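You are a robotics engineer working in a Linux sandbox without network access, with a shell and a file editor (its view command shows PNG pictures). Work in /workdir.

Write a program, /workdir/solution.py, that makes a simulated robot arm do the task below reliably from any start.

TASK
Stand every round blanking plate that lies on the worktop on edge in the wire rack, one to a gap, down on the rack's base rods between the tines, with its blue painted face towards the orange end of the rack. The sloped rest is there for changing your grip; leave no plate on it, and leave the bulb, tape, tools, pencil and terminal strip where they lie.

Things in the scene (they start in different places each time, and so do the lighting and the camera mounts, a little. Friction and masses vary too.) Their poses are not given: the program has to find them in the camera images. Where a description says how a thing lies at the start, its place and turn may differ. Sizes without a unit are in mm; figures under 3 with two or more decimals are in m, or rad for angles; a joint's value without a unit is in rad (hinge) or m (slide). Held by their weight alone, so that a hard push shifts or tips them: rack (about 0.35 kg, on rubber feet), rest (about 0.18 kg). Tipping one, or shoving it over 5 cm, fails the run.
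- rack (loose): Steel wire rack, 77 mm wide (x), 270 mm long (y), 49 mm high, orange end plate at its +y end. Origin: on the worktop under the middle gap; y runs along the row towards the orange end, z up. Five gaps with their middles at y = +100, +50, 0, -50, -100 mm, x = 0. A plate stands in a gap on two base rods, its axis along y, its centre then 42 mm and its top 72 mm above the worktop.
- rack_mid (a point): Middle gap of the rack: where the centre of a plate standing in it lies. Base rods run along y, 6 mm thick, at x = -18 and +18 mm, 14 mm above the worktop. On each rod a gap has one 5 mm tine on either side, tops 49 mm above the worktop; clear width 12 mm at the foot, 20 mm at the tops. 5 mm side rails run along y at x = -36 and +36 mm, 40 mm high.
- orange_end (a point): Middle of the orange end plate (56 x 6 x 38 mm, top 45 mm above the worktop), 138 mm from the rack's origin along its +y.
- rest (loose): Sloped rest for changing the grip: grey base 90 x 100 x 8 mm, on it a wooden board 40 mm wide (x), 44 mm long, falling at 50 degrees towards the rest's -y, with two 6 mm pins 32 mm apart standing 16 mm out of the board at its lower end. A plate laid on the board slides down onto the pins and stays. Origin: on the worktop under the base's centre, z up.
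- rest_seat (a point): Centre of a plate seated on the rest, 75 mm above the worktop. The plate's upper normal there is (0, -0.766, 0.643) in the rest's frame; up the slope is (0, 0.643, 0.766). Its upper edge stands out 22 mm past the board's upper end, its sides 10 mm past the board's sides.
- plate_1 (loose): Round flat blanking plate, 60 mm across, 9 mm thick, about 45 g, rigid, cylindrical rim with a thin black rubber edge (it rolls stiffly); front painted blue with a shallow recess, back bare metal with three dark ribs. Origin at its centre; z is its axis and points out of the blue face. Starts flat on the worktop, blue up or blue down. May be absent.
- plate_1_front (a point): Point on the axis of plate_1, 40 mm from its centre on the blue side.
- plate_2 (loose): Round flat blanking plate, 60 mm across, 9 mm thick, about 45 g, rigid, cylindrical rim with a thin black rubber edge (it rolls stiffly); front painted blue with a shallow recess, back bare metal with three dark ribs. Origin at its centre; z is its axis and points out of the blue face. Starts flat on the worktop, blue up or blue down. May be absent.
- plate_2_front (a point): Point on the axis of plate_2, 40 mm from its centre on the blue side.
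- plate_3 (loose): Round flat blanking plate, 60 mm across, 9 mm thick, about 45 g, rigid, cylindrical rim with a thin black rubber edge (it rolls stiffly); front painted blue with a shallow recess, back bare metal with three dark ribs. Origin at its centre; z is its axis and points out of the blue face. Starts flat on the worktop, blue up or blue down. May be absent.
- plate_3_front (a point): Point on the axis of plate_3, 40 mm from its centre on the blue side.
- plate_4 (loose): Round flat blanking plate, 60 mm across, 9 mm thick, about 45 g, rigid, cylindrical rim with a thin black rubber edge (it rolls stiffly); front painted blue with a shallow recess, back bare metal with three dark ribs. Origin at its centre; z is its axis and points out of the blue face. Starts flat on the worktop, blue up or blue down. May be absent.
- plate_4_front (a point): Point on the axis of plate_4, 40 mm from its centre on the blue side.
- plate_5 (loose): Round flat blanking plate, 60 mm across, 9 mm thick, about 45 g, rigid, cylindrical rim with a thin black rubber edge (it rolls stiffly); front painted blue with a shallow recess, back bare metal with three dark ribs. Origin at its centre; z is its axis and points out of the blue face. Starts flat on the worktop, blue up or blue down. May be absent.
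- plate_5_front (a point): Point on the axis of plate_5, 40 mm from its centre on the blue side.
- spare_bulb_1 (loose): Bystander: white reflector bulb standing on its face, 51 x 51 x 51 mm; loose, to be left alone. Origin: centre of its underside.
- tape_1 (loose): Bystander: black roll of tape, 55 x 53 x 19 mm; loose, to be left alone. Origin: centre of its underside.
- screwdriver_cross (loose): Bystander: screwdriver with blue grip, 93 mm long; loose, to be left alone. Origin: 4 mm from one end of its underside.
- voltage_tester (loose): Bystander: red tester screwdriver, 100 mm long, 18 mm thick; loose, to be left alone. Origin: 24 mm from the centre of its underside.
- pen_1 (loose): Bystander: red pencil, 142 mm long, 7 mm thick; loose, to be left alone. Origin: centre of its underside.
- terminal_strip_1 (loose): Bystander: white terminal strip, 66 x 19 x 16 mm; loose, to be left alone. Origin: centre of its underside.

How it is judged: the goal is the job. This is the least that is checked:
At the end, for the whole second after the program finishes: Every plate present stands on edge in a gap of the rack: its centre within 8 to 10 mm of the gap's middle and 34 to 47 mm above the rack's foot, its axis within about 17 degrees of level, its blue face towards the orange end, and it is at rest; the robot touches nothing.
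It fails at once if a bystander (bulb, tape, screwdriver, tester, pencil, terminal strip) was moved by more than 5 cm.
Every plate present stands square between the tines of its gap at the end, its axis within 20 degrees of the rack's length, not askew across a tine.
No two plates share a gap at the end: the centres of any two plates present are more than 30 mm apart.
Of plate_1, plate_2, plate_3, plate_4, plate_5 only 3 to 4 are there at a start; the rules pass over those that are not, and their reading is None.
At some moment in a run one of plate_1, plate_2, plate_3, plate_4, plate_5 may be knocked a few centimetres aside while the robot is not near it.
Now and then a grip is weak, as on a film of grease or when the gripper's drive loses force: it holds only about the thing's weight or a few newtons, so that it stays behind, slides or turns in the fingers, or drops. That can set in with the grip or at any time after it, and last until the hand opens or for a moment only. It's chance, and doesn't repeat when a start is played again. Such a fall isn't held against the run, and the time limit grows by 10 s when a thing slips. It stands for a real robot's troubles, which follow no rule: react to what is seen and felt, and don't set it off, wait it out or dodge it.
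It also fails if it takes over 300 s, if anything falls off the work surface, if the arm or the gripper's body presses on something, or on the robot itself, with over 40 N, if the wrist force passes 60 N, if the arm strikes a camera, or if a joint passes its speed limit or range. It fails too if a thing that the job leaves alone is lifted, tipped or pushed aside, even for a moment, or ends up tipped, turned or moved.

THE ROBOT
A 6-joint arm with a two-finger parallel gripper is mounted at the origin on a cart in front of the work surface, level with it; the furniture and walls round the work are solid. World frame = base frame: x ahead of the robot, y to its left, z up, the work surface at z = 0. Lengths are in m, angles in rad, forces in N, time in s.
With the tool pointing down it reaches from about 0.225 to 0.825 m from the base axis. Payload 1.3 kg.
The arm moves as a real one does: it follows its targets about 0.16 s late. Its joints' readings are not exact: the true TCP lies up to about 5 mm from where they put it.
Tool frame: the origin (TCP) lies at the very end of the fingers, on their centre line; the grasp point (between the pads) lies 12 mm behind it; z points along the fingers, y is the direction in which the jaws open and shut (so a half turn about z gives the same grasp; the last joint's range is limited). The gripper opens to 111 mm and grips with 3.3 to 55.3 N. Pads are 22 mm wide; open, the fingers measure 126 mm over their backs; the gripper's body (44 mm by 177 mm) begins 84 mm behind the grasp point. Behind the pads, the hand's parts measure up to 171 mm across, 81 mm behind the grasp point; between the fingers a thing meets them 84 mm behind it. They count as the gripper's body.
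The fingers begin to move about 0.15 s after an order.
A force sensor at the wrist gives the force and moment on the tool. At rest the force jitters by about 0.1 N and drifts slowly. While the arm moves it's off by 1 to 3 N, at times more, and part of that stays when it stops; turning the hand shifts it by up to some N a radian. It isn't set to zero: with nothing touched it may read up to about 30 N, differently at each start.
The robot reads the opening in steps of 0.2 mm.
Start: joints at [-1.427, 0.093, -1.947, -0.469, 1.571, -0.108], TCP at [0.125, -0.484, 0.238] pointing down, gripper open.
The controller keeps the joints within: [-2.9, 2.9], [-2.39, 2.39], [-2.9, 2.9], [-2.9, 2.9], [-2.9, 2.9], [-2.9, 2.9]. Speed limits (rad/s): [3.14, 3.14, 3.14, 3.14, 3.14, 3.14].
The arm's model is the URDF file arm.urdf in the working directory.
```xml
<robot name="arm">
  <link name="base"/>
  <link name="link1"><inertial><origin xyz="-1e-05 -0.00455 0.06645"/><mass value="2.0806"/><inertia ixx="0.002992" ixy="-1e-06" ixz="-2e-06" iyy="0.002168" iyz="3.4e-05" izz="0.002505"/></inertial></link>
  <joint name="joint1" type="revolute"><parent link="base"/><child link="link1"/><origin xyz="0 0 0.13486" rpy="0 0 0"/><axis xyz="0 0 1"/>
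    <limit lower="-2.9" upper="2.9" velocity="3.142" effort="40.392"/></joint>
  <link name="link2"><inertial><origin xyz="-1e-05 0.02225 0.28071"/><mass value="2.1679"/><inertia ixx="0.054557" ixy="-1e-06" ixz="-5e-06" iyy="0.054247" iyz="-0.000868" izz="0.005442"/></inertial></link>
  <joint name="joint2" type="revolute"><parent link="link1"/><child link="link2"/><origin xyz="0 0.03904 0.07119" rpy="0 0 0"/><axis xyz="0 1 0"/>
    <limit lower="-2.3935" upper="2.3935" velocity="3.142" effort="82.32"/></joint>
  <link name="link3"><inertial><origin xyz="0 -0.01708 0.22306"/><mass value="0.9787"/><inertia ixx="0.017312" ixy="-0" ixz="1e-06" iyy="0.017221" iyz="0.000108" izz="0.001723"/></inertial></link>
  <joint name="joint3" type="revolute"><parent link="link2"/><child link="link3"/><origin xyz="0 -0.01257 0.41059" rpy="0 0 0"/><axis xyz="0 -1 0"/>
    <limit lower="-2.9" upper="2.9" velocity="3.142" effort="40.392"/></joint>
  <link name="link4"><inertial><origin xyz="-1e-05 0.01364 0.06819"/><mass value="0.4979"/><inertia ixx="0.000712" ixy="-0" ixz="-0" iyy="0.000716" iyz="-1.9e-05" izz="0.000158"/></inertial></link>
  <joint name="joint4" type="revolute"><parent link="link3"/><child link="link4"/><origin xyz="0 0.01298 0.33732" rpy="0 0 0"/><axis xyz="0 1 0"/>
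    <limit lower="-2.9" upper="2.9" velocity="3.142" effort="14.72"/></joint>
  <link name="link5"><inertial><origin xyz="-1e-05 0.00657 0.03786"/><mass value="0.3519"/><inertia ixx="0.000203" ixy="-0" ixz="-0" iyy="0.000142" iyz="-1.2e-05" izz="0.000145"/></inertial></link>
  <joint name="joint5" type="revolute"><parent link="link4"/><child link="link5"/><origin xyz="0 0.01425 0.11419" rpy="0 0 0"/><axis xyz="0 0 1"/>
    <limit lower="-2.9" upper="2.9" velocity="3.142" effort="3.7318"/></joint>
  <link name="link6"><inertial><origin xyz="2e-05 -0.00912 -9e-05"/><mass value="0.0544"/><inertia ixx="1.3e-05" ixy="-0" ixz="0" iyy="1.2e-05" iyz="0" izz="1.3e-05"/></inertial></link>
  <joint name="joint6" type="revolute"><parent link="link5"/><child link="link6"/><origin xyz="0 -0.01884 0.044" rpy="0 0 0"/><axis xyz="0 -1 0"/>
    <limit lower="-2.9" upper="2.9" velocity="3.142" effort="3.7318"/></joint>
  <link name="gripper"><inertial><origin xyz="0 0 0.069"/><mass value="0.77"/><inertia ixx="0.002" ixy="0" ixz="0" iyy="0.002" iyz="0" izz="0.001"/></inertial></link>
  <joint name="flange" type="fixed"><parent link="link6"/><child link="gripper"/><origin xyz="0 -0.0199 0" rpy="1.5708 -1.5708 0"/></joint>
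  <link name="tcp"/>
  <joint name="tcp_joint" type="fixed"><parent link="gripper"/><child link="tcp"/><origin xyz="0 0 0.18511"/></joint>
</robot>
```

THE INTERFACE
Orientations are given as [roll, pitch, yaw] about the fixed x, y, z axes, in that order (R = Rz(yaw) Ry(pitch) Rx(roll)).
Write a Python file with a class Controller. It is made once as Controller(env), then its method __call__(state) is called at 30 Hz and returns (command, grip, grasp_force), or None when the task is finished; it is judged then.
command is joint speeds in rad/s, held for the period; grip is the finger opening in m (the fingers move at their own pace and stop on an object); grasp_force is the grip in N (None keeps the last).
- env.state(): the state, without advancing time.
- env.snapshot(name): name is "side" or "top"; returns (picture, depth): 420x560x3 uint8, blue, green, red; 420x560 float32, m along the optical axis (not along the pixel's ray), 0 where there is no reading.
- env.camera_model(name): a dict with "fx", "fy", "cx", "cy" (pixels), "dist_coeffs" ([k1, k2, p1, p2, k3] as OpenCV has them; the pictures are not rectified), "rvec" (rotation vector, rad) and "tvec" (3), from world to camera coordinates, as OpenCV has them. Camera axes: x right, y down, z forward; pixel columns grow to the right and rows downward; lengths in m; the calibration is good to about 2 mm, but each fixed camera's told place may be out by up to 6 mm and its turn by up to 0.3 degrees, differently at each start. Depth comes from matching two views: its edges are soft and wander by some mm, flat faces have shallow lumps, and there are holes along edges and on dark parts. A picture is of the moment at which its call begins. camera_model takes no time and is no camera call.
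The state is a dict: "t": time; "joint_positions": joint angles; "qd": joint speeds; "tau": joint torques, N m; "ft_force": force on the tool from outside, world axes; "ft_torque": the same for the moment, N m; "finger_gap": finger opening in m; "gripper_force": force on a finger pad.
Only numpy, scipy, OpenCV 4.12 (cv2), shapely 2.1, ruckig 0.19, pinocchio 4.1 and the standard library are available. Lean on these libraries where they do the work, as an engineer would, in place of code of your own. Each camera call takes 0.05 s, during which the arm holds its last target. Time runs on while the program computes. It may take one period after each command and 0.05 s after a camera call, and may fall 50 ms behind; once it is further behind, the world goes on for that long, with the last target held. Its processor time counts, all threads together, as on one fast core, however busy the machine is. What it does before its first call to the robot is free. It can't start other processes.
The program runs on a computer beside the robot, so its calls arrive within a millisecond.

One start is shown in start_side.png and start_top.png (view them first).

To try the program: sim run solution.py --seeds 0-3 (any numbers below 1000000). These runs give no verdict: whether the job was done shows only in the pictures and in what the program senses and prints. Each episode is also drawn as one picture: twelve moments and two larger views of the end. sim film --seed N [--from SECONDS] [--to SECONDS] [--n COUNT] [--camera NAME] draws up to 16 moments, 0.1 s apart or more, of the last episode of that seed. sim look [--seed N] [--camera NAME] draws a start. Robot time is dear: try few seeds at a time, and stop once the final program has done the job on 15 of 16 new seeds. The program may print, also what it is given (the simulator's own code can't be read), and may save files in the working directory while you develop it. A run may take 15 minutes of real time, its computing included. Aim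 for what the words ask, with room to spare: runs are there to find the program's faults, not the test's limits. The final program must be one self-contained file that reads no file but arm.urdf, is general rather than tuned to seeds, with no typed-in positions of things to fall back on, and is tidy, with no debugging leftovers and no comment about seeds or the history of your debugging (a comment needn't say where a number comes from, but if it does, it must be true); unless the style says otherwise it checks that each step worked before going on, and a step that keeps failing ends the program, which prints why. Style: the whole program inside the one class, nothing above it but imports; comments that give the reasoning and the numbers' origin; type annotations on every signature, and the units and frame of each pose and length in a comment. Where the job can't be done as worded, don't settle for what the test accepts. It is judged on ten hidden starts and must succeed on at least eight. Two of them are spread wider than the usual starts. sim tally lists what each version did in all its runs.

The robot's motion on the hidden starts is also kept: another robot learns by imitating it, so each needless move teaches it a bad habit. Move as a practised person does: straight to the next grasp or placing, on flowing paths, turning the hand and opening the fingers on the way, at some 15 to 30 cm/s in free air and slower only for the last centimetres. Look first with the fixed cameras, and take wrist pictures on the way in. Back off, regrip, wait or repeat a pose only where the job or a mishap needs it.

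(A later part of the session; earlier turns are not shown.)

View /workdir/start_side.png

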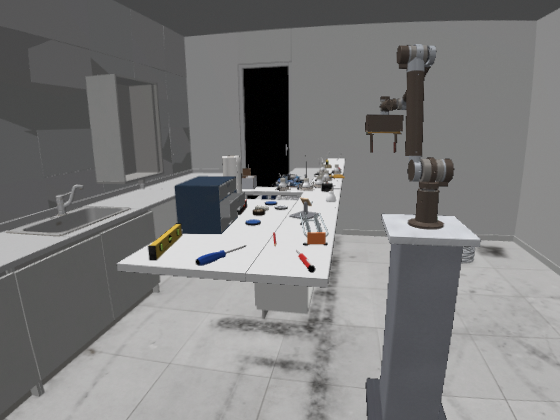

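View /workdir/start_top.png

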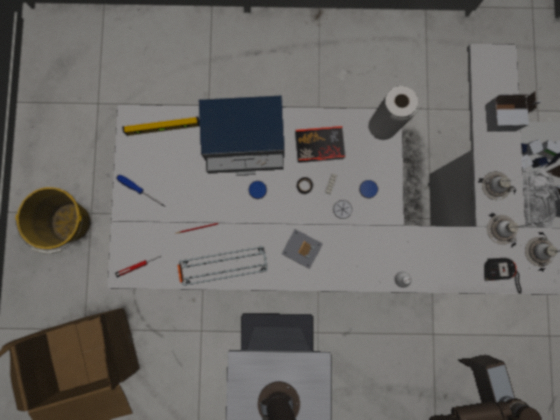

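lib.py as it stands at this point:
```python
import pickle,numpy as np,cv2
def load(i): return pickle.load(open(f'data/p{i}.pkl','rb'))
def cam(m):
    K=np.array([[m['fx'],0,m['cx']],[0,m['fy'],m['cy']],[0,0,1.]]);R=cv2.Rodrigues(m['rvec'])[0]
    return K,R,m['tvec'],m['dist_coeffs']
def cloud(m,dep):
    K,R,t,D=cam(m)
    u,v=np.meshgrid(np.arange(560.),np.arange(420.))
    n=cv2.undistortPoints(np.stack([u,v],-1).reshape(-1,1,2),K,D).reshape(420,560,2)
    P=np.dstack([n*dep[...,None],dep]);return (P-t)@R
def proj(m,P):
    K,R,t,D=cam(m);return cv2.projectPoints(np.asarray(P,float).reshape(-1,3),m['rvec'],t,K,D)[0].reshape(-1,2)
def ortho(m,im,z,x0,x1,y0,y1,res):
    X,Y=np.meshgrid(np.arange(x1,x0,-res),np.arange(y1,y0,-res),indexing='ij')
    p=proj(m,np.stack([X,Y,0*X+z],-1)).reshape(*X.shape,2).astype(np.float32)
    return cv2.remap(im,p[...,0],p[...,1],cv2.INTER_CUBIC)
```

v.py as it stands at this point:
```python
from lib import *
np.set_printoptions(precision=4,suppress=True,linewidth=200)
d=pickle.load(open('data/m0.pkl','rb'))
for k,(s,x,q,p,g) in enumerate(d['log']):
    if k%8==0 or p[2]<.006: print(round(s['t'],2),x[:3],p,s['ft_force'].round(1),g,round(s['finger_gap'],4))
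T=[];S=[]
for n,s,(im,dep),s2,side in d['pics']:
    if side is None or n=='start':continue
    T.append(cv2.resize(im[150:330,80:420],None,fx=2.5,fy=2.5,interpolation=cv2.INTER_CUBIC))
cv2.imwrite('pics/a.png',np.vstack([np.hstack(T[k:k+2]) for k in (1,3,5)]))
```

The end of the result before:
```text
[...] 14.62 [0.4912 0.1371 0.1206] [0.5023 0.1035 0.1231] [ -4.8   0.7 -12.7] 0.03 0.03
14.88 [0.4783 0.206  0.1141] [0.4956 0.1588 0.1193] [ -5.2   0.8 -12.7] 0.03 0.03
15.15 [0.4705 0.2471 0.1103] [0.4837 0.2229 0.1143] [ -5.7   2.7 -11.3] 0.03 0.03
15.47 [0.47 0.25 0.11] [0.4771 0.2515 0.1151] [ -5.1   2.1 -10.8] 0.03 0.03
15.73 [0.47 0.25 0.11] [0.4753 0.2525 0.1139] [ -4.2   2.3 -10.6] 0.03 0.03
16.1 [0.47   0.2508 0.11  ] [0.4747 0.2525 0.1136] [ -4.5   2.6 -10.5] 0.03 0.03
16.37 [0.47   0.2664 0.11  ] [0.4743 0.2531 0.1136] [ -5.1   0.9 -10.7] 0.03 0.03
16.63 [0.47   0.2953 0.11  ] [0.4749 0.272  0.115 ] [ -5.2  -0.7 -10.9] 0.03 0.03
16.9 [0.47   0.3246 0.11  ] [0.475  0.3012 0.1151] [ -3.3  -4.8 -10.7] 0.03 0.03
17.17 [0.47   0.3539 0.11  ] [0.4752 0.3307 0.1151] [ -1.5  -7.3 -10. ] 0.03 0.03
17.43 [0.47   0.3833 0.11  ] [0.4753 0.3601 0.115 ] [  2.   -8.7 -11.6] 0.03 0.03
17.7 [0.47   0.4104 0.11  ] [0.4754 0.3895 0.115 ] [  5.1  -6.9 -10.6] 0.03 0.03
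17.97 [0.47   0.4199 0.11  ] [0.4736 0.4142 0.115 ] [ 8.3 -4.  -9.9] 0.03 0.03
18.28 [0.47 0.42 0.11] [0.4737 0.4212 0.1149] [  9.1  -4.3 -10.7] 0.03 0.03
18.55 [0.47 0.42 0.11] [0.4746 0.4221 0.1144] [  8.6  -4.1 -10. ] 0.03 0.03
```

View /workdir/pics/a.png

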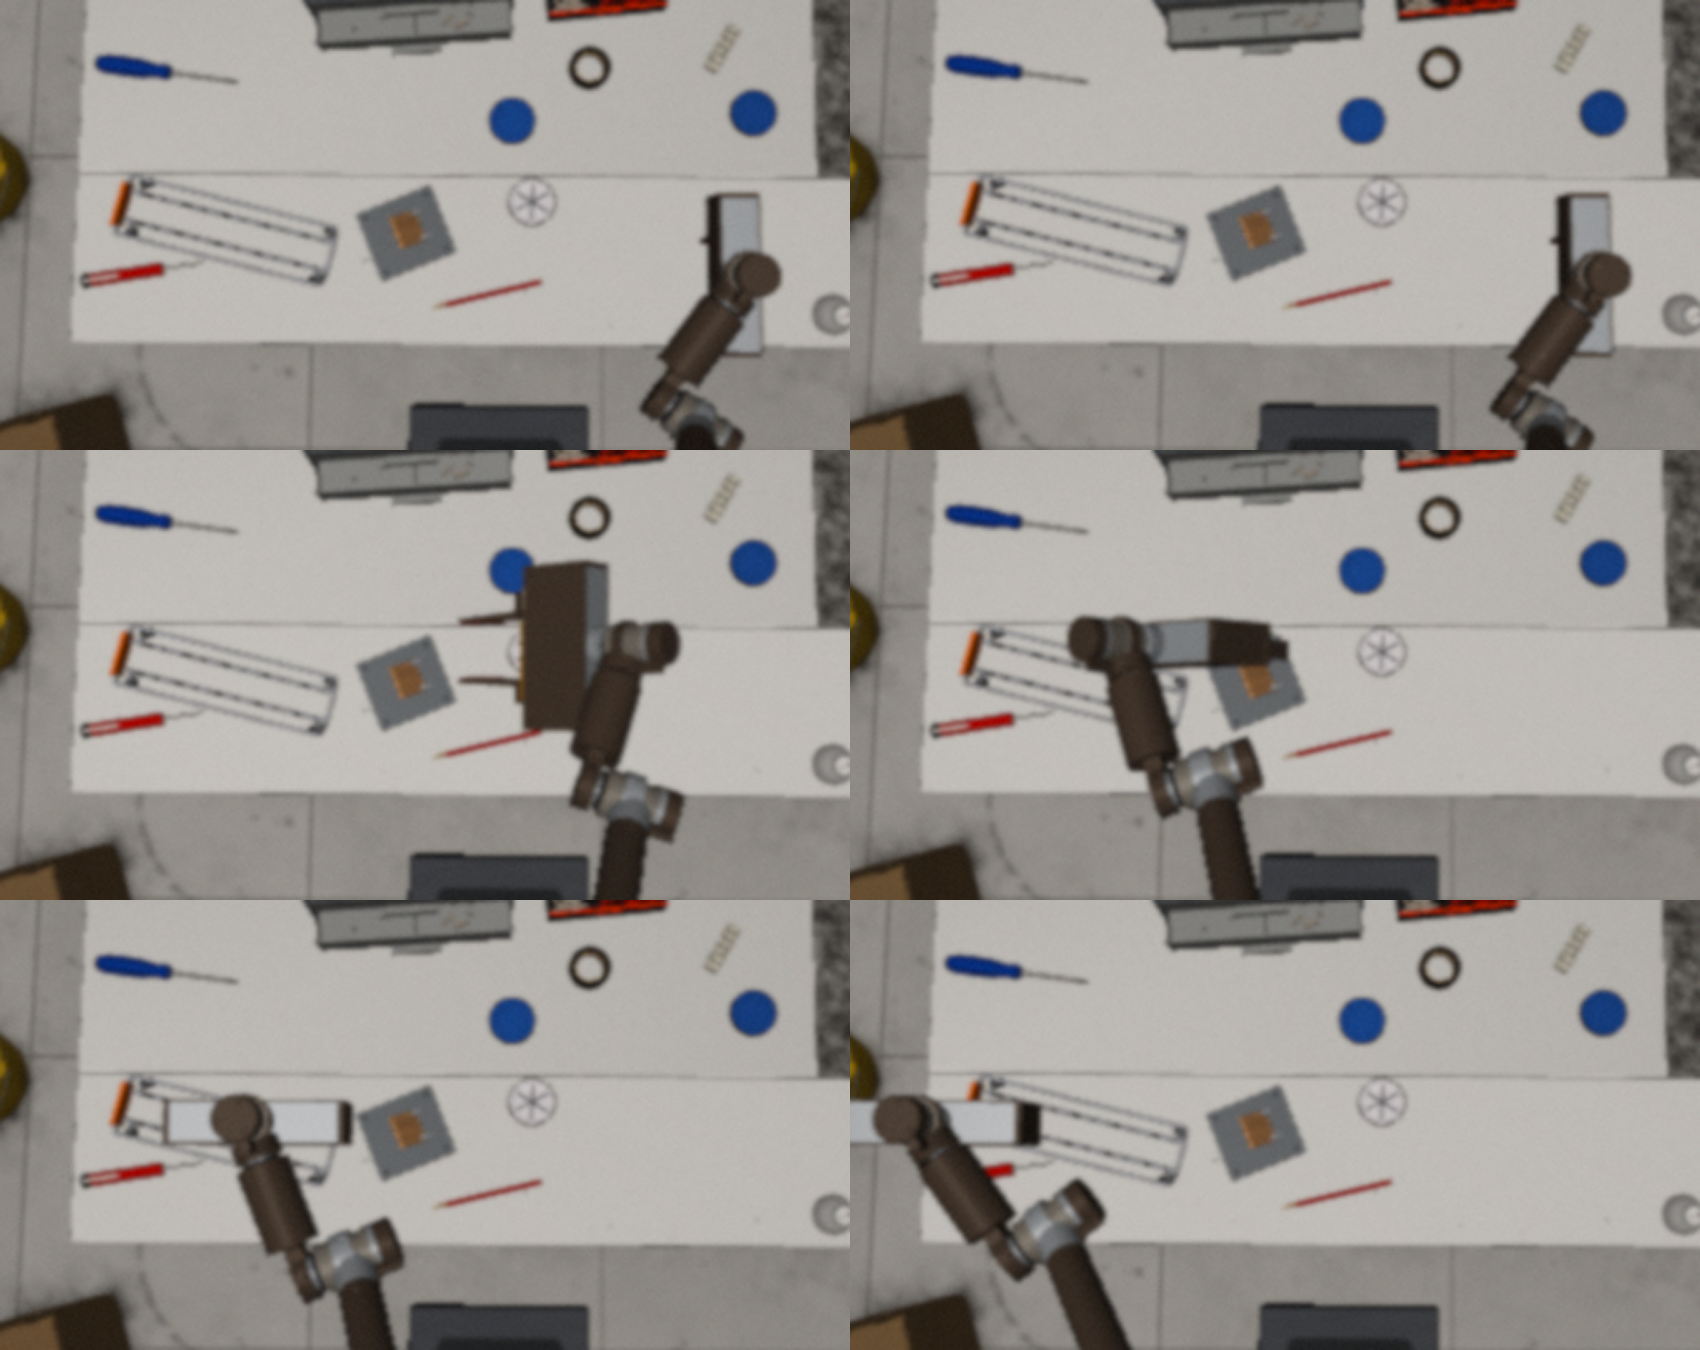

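```bash
cd /workdir; cat > v.py <<'E'
from lib import *
import pinocchio as pin
np.set_printoptions(precision=4,suppress=True,linewidth=200)
d=pickle.load(open('data/m0.pkl','rb'))
L=d['log'];t=np.array([l[0]['t'] for l in L]);qm=np.array([l[0]['joint_positions'] for l in L]);qc=np.array([l[2] for l in L])
for k in range(0,len(t),9):
    qd=np.array([np.interp(t[k]-.16-1/30,t,qc[:,j]) for j in range(6)])
    print(round(t[k],2),qm[k]-qd,L[k][0]['qd'].round(2))
m=pin.buildModelFromUrdf('arm.urdf');D=m.createData();f=m.getFrameId('tcp')
T=[]
for n,s,(im,dep),s2,side in d['pics']:
    pin.framesForwardKinematics(m,D,s['joint_positions']);M=D.oMf[f]
    if side is None:continue
    for c,I in(('top_cam',im),('side_cam',side[0])):
        C=np.array([[x,y,z] for x in(-.022,.022) for y in(-.0885,.0885) for z in(-.096,-.185)]+[[0,sg*(s['finger_gap']/2+.004),0] for sg in(-1,1)])@M.rotation.T+M.translation
        u=proj(d[c],C);o=(u.mean(0)-45).astype(int);k=5
        J=cv2.warpAffine(I,np.array([[k,0,-o[0]*k],[0,k,-o[1]*k]],float),(90*k,90*k),flags=cv2.INTER_CUBIC)
        for p in (u-o)*k: cv2.circle(J,tuple(p.round().astype(int)),2,(0,255,0),-1)
        T.append(J)
cv2.imwrite('pics/a.png',np.vstack([np.hstack(T[k:k+4]) for k in (0,8,12)]))
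E
python3 v.py
```

View /workdir/pics/a.png

```text
0.0 [-0.      0.      0.0001  0.0001 -0.     -0.0001] [ 0. -0. -0. -0. -0. -0.]
0.4 [-0.0022 -0.0009  0.0017 -0.0075 -0.0019  0.0061] [ 0.05 -0.03 -0.09 -0.15 -0.08  0.19]
0.7 [ 0.0037  0.0007  0.0015 -0.0119 -0.0021  0.0101] [ 0.44  0.01 -0.41 -0.42  0.    0.62]
1.0 [ 0.0025 -0.0068  0.0058 -0.009  -0.0019  0.0057] [ 0.52  0.15 -0.33 -0.49  0.01  0.68]
1.3 [ 0.0023 -0.0061  0.0075 -0.0086 -0.0019  0.0056] [ 0.55  0.3  -0.18 -0.5  -0.    0.68]
1.6 [ 0.0019 -0.0056  0.0092 -0.0074 -0.0016  0.0057] [ 0.54  0.42 -0.03 -0.45 -0.    0.68]
1.9 [-0.0001 -0.0091  0.0003 -0.0025  0.0056 -0.0003] [ 0.45  0.36  0.09 -0.28  0.06  0.52]
2.25 [ 0.0015 -0.0067  0.0028 -0.0063  0.0102 -0.0031] [ 0.04  0.06  0.03 -0.04 -0.08  0.05]
2.55 [ 0.0009 -0.0008  0.0063 -0.0092 -0.0021 -0.    ] [-0.    0.01  0.01 -0.   -0.01 -0.  ]
2.95 [ 0.0009  0.0002  0.0069 -0.0103  0.0008  0.    ] [-0.    0.03 -0.   -0.03  0.   -0.  ]
3.25 [ 0.0009  0.0009  0.0128 -0.01    0.0012  0.    ] [ 0.    0.15 -0.03 -0.17 -0.   -0.  ]
3.55 [ 0.0009 -0.0004  0.0085 -0.0093  0.0015  0.    ] [-0.   -0.   -0.01 -0.01  0.01 -0.  ]
3.85 [ 0.0009  0.      0.0072 -0.0101  0.0015  0.    ] [-0.    0.01 -0.   -0.01  0.    0.  ]
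4.15 [ 0.0009  0.0005  0.0069 -0.0103  0.0015  0.    ] [-0.    0.05 -0.01 -0.05  0.   -0.  ]
4.45 [ 0.0009  0.0005  0.0069 -0.0102  0.0015  0.    ] [-0.    0.04 -0.01 -0.05  0.    0.  ]
4.75 [ 0.0009  0.0004  0.0069 -0.0102  0.0015  0.    ] [ 0.    0.04 -0.   -0.05  0.    0.  ]
5.05 [ 0.0009  0.0004  0.0069 -0.0102  0.0015  0.    ] [ 0.    0.05 -0.   -0.05  0.    0.  ]
5.35 [ 0.0009  0.0004  0.0069 -0.0102  0.0015  0.    ] [ 0.    0.05 -0.   -0.05 -0.   -0.  ]
5.65 [ 0.0012 -0.0051  0.0072 -0.0058 -0.0009  0.0065] [-0.   -0.01  0.02  0.08  0.03 -0.12]
5.95 [ 0.0006  0.0054  0.0061 -0.0111  0.0007 -0.002 ] [-0.   -0.02  0.    0.01  0.01  0.01]
6.35 [ 0.0003 -0.0027  0.0059 -0.0057  0.0013 -0.0004] [ 0.   -0.09 -0.    0.09  0.    0.  ]
6.65 [ 0.0004  0.0018  0.0032 -0.0133  0.0014 -0.0001] [ 0.   -0.1   0.03  0.1  -0.    0.  ]
6.95 [ 0.0004  0.0002  0.0059 -0.0098  0.0014 -0.    ] [-0.   -0.    0.01  0.    0.   -0.  ]
7.25 [ 0.0004 -0.0001  0.0066 -0.0094  0.0014 -0.    ] [ 0.  0.  0. -0.  0. -0.]
7.55 [ 0.0004 -0.0044  0.0093 -0.0094  0.0013 -0.    ] [ 0.    0.11 -0.   -0.1  -0.    0.  ]
7.85 [ 0.0004  0.      0.0107 -0.0104  0.0013 -0.    ] [ 0.    0.09 -0.03 -0.1   0.   -0.  ]
8.15 [ 0.0005 -0.0034  0.0073 -0.011  -0.0002  0.0097] [ 0.01  0.01 -0.03 -0.06  0.01 -0.2 ]
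8.45 [ 0.0002  0.0096  0.0061 -0.013   0.0018 -0.0037] [ 0.   -0.03  0.01  0.02  0.02  0.01]
8.85 [ 0.0002  0.001   0.0062 -0.01    0.0018 -0.0007] [-0.   -0.02  0.    0.01  0.    0.01]
9.15 [ 0.0002 -0.0113  0.003   0.0058  0.0018 -0.0003] [-0.   -0.47  0.04  0.54  0.    0.  ]
9.45 [ 0.0002 -0.0046  0.0043 -0.003   0.0018 -0.0003] [ 0.   -0.65  0.25  0.88  0.   -0.  ]
9.75 [-0.0006  0.0015 -0.0021 -0.0159  0.0039  0.0006] [ 0.01 -0.16  0.1   0.34  0.1   0.02]
10.05 [-0.0053 -0.0006  0.002  -0.0041  0.0112  0.0018] [ 0.21 -0.    0.05  0.39  0.55  0.11]
10.35 [-0.0067 -0.0086  0.0013 -0.01    0.0059  0.0009] [0.24 0.15 0.05 0.28 0.73 0.12]
10.65 [-0.0059 -0.0082  0.0012 -0.0126  0.0032  0.0008] [0.28 0.26 0.01 0.07 0.77 0.13]
10.95 [-0.0065 -0.0114  0.0021 -0.007  -0.0078 -0.0007] [ 0.26  0.21  0.   -0.09  0.48  0.08]
11.3 [-0.0009 -0.0055  0.0051 -0.0078 -0.0026 -0.0004] [ 0.02  0.04  0.01 -0.02  0.03  0.  ]
11.6 [ 0.0003 -0.0007  0.0066 -0.0093  0.0008 -0.    ] [-0.  0. -0.  0.  0. -0.]
12.0 [ 0.0014  0.0002  0.0071 -0.0133  0.0005 -0.0009] [ 0.02  0.    0.   -0.1  -0.09 -0.06]
12.3 [-0.0007  0.0059  0.0118 -0.021  -0.014  -0.0076] [ 0.31 -0.17 -0.14 -0.61 -0.7  -0.41]
12.6 [ 0.0011  0.009   0.0169 -0.0054 -0.0145 -0.0034] [ 0.65 -0.15  0.   -0.36 -1.34 -0.5 ]
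12.9 [-0.0021  0.0078  0.0087 -0.0036 -0.0019 -0.0032] [ 0.72  0.01  0.21  0.25 -1.4  -0.5 ]
13.2 [ 0.0013  0.0002  0.0071 -0.0061  0.0228 -0.0026] [ 0.44  0.2   0.28  0.62 -1.01 -0.48]
13.55 [-0.0007 -0.0029  0.002  -0.0197  0.026   0.005 ] [ 0.06  0.04  0.07  0.16 -0.23 -0.11]
13.85 [ 0.0002 -0.0006  0.0063 -0.011   0.0064  0.0004] [-0.    0.    0.01  0.01 -0.03 -0.01]
14.25 [ 0.0002 -0.0001  0.0069 -0.0099  0.0023  0.    ] [-0.   -0.   -0.    0.   -0.01 -0.  ]
14.55 [-0.0004  0.0028  0.0071 -0.0096  0.0124 -0.0009] [ 0.02 -0.    0.01 -0.11  0.33 -0.03]
14.85 [-0.0056  0.0096  0.0136 -0.0149  0.0144 -0.001 ] [ 0.08 -0.1  -0.12 -0.45  1.02 -0.07]
15.15 [-0.0024  0.0104  0.0163 -0.0054 -0.0063  0.0002] [ 0.05 -0.   -0.13 -0.45  0.73 -0.05]
15.5 [ 0.0004  0.0013  0.0124 -0.0054 -0.0045  0.0003] [ 0.   -0.   -0.03 -0.04  0.06 -0.  ]
15.8 [ 0.0005  0.0013  0.0079 -0.0091  0.0006  0.    ] [ 0.   -0.   -0.01 -0.    0.01  0.  ]
16.2 [ 0.0004  0.0012  0.007  -0.0096  0.0011 -0.004 ] [ 0.   -0.    0.    0.   -0.01 -0.13]
16.5 [-0.006  -0.0045  0.0006 -0.0135 -0.0114 -0.0221] [ 0.13  0.06  0.12  0.05  0.13 -1.28]
16.8 [-0.0056 -0.0058 -0.0008 -0.0137 -0.0045 -0.0073] [ 0.18  0.1   0.17  0.07  0.   -1.9 ]
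17.1 [-0.0057 -0.0056 -0.0008 -0.0137 -0.0045 -0.016 ] [ 0.17  0.12  0.2   0.09 -0.   -1.87]
17.4 [-0.0058 -0.0054 -0.0008 -0.0136 -0.0045 -0.0159] [ 0.16  0.12  0.21  0.1   0.   -1.86]
17.7 [-0.0059 -0.0053 -0.001  -0.0136 -0.0045 -0.0145] [ 0.15  0.13  0.23  0.1   0.   -1.82]
18.05 [-0.0014 -0.0073 -0.005  -0.0156  0.0013  0.0164] [ 0.08  0.03  0.06  0.03  0.   -0.44]
18.35 [-0.0012 -0.0027  0.0029 -0.0115 -0.0057  0.0009] [-0.01  0.01  0.02  0.01 -0.02 -0.02]
```

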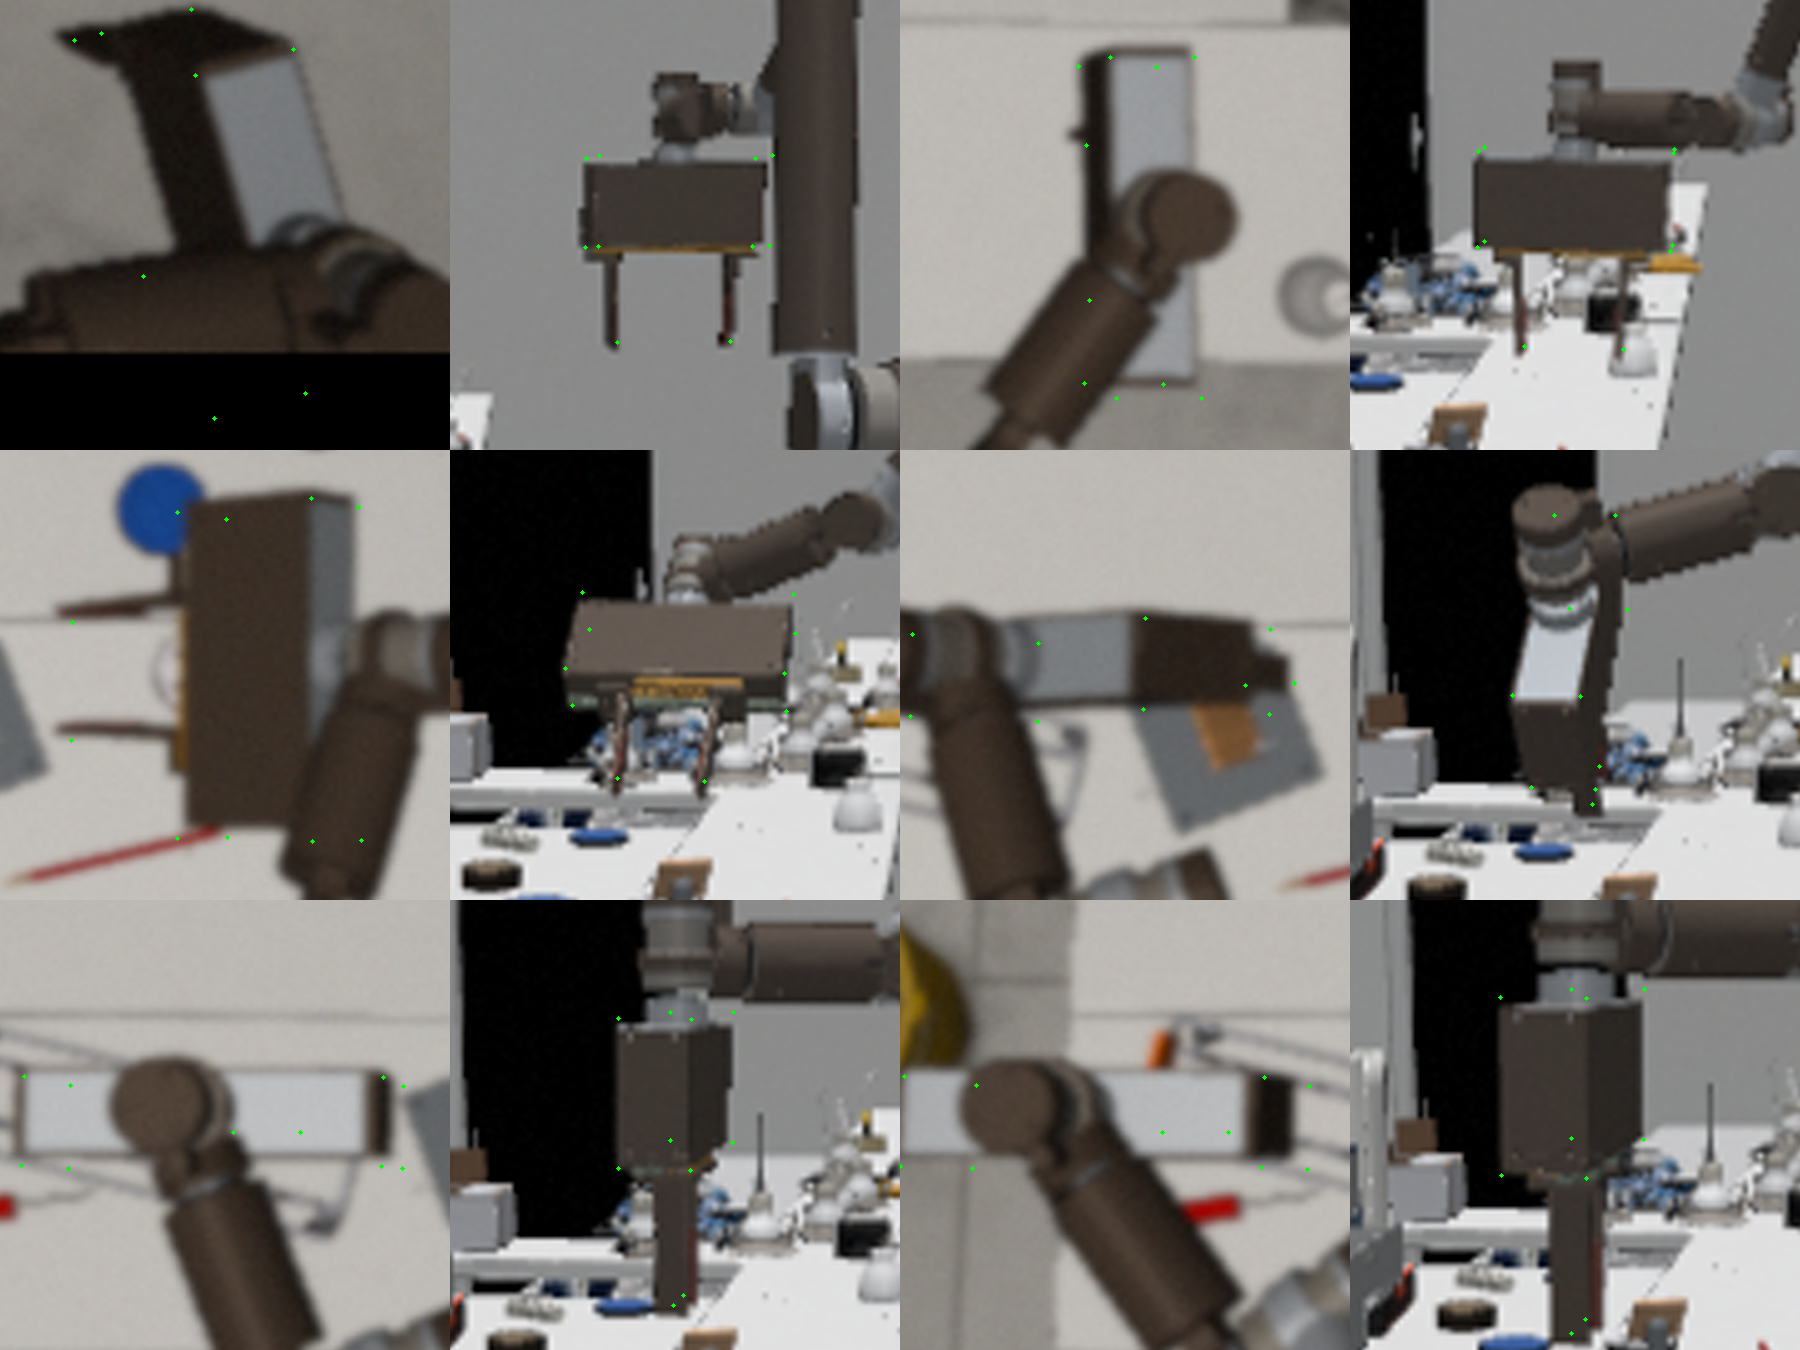

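```bash
cd /workdir; cat > hand.py <<'E'
from lib import *
import pinocchio as pin, itertools,time
from scipy.optimize import minimize
np.set_printoptions(precision=4,suppress=True,linewidth=200)
m=pin.buildModelFromUrdf('arm.urdf');D=m.createData();f=m.getFrameId('tcp')
def fit(cm,img,bg,q,g,dbg=False):
    hx,hy,z0,z1,ix,iy,sig=g
    pin.framesForwardKinematics(m,D,q);M=D.oMf[f];W=lambda P:np.asarray(P)@M.rotation.T+M.translation
    box=lambda x,y,zs:proj(cm,W(list(itertools.product((-x,x),(-y,y),zs))))
    hull=box(hx,hy,(-z0,-z1));o=np.floor(hull.min(0))-8;w,h=(np.ceil(hull.max(0))+8-o).astype(int)
    def mask(u):
        c=np.zeros((h*8,w*8),np.uint8);cv2.fillConvexPoly(c,cv2.convexHull(np.int32((((u-o)+.5)*8-.5)*16)),255,cv2.LINE_8,4)
        return cv2.GaussianBlur(cv2.resize(c,(w,h),interpolation=cv2.INTER_AREA).astype(np.float32)/255,(0,0),sig)
    A=mask(hull);B=mask(box(ix,iy,(-z1,)))
    hid=np.zeros((h,w),np.uint8)
    pts=[W([0,0,-.19]),W([0,0,-.27]),D.oMi[5].act(np.array([0,0,.044])),D.oMi[4].translation,D.oMi[3].translation]
    u=np.int32(np.round(proj(cm,pts)-o));cv2.polylines(hid,[u],False,1,32)
    hid[(mask(box(.016,.07,(-z0,0)))>.02)&(A<.98)]=1
    band=cv2.dilate((((A>.05)&(A<.95))|((B>.05)&(B<.95))).astype(np.uint8),np.ones((3,3)))>0
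    v,u=np.nonzero(band&(hid==0));a,b=A[v,u],B[v,u];X=np.c_[a-b,b];P=np.linalg.pinv(X)
    best=np.zeros(2)
    for step,n in((1,5),(.25,3),(.0625,3)):
        S=best+step*np.array(list(itertools.product(range(-n,n+1),repeat=2)))
        U=np.float32(u+o[0]+S[:,:1]);V=np.float32(v+o[1]+S[:,1:])
        Y=cv2.remap(img,U,V,cv2.INTER_CUBIC)-(1-a)*cv2.remap(bg,U,V,cv2.INTER_CUBIC)
        r=Y-(Y@P.T)@X.T;c=np.log1p((r/10)**2).mean(1);k=c.argmin();best=S[k]
    if dbg:
        I=np.zeros((h,w));I[v,u]=r[k];J=cv2.getRectSubPix(img,(int(w),int(h)),tuple(o+best+[(w-1)/2,(h-1)/2]))
        out=np.zeros((100,200),np.uint8);out[:h,:w]=J[:100,:100];out[:h,100:100+w]=np.clip(128+I*3,0,255)[:100,:100]
        return best,c[k],len(u),out
    return c[k]
if __name__=='__main__':
    d=pickle.load(open('data/m0.pkl','rb'));G=lambda i:i.astype(np.float32).mean(2)
    bg=G(d['pics'][0][2][0]);pics=[(n,G(t[0]),s['joint_positions']) for n,s,t,_,_ in d['pics'][1:]]
    F=lambda g:np.mean([fit(d['top_cam'],i,bg,q,np.r_[g[:2]/1000,.098,g[2:5]/1000,g[5]/10]) for n,i,q in pics[1::2]])
    r=minimize(F,[22,87,181,20,83,8],method='Nelder-Mead',options=dict(maxfev=200));g=r.x;print(g,r.fun)
    g=np.r_[g[:2]/1000,.098,g[2:5]/1000,g[5]/10];T=[]
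    for n,i,q in pics:
        t=time.time();b,c,k,o=fit(d['top_cam'],i,bg,q,g,True);print(n,b,c,k,time.time()-t);T.append(o)
    cv2.imwrite('pics/a.png',cv2.resize(np.vstack([np.hstack(T[k:k+3]) for k in range(0,12,3)]),None,fx=3,fy=3,interpolation=cv2.INTER_NEAREST))
E
python3 hand.py
```

View /workdir/pics/a.png

```text
[ 21.1303  88.3973 180.4398  19.8974  84.4037   8.5749] 0.2540813982486725
moving [-0.125 -1.875] 0.2817286 463 0.005540609359741211
hover [-0.125  -2.0625] 0.17918022 408 0.004798173904418945
touch [-0.1875 -1.8125] 0.26411802 381 0.004970073699951172
touch [-0.125  -1.8125] 0.25084004 382 0.004761457443237305
place_mov [ 0.625 -2.125] 0.2897307 553 0.006124019622802734
place [ 0.625  -2.0625] 0.24076897 508 0.004658699035644531
regrip_mov [-2.8125 -2.0625] 0.18846714 363 0.003718852996826172
regrip [-3.0625 -2.    ] 0.1543719 353 0.0038759708404541016
rack_mov [-1.9375 -2.    ] 0.3025521 557 0.0051076412200927734
rack [-1.9375 -2.    ] 0.23945515 583 0.005867719650268555
rack2_mov [-2.5 -2. ] 0.35463953 482 0.006455898284912109
rack2 [-2.5 -2. ] 0.4598722 472 0.0067996978759765625
```

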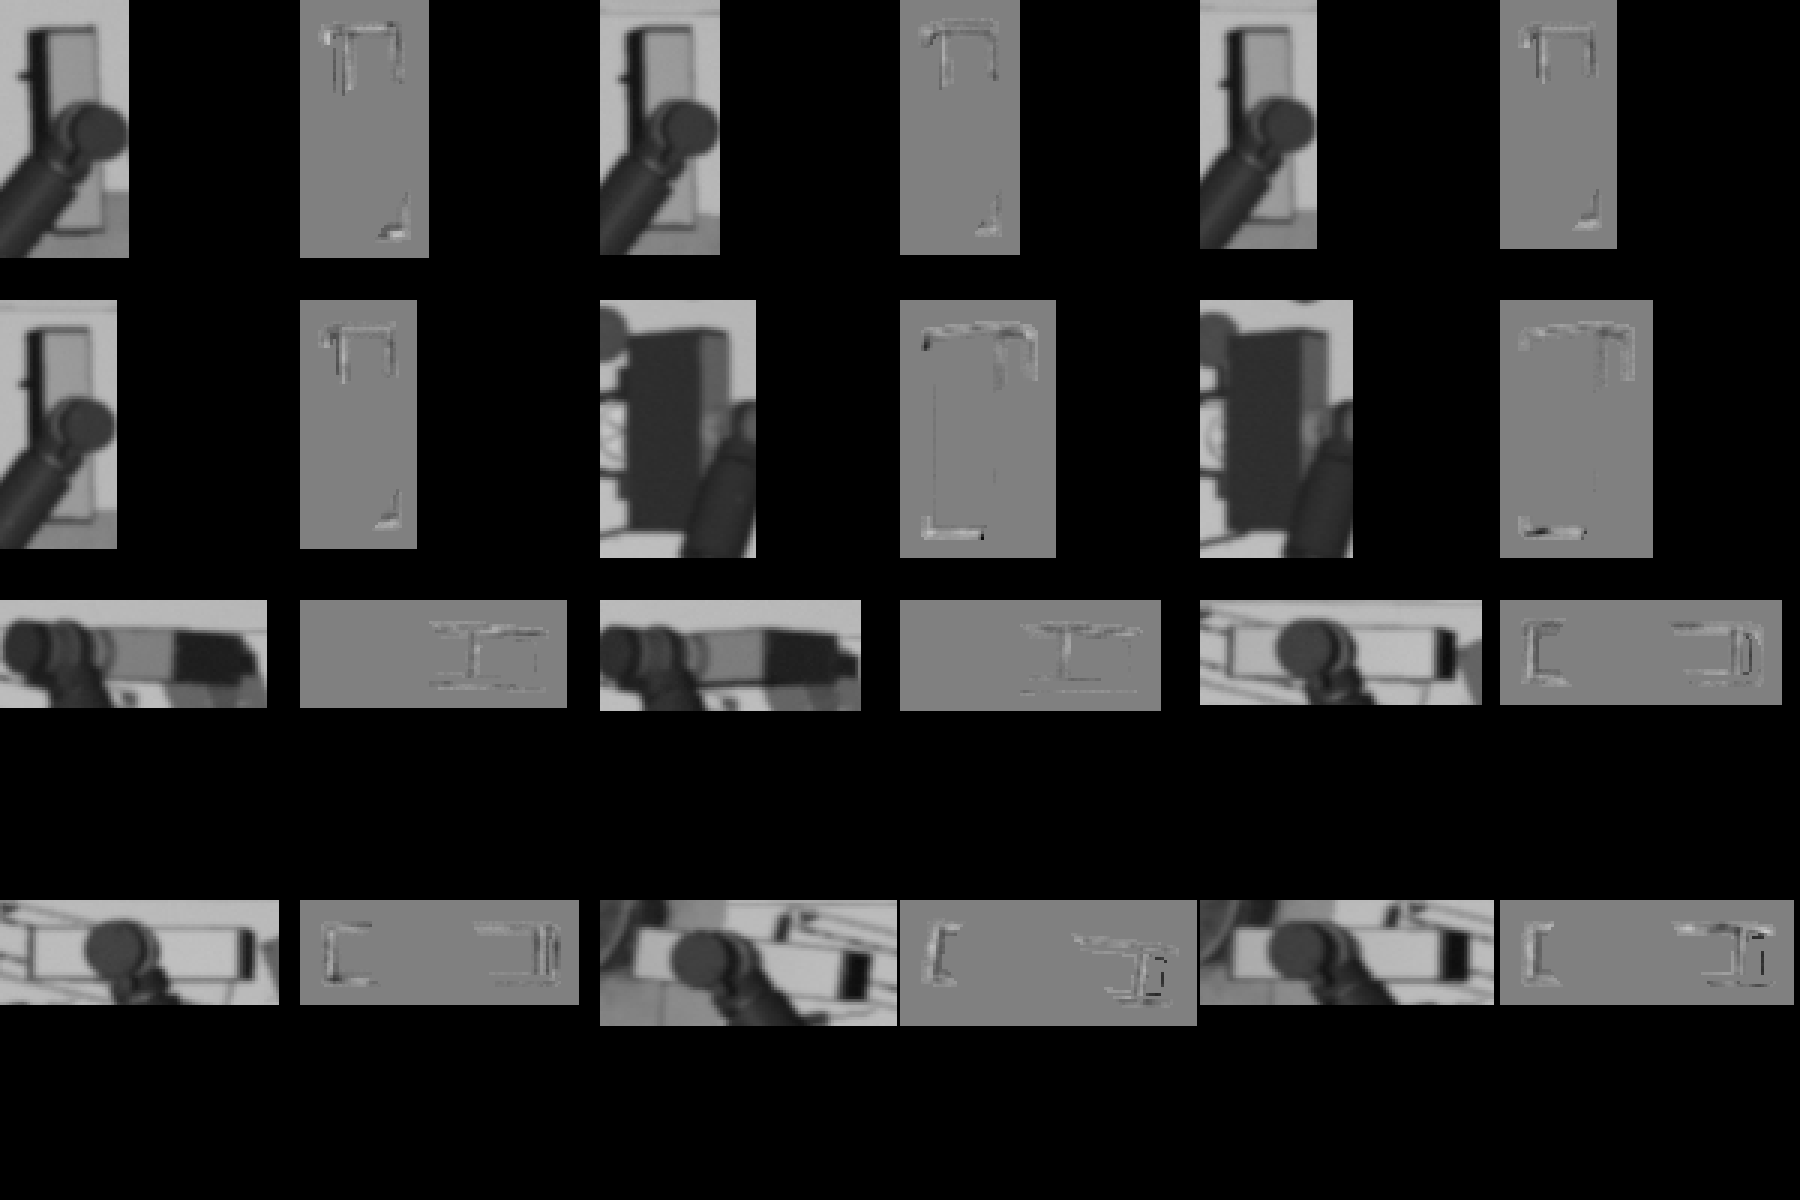

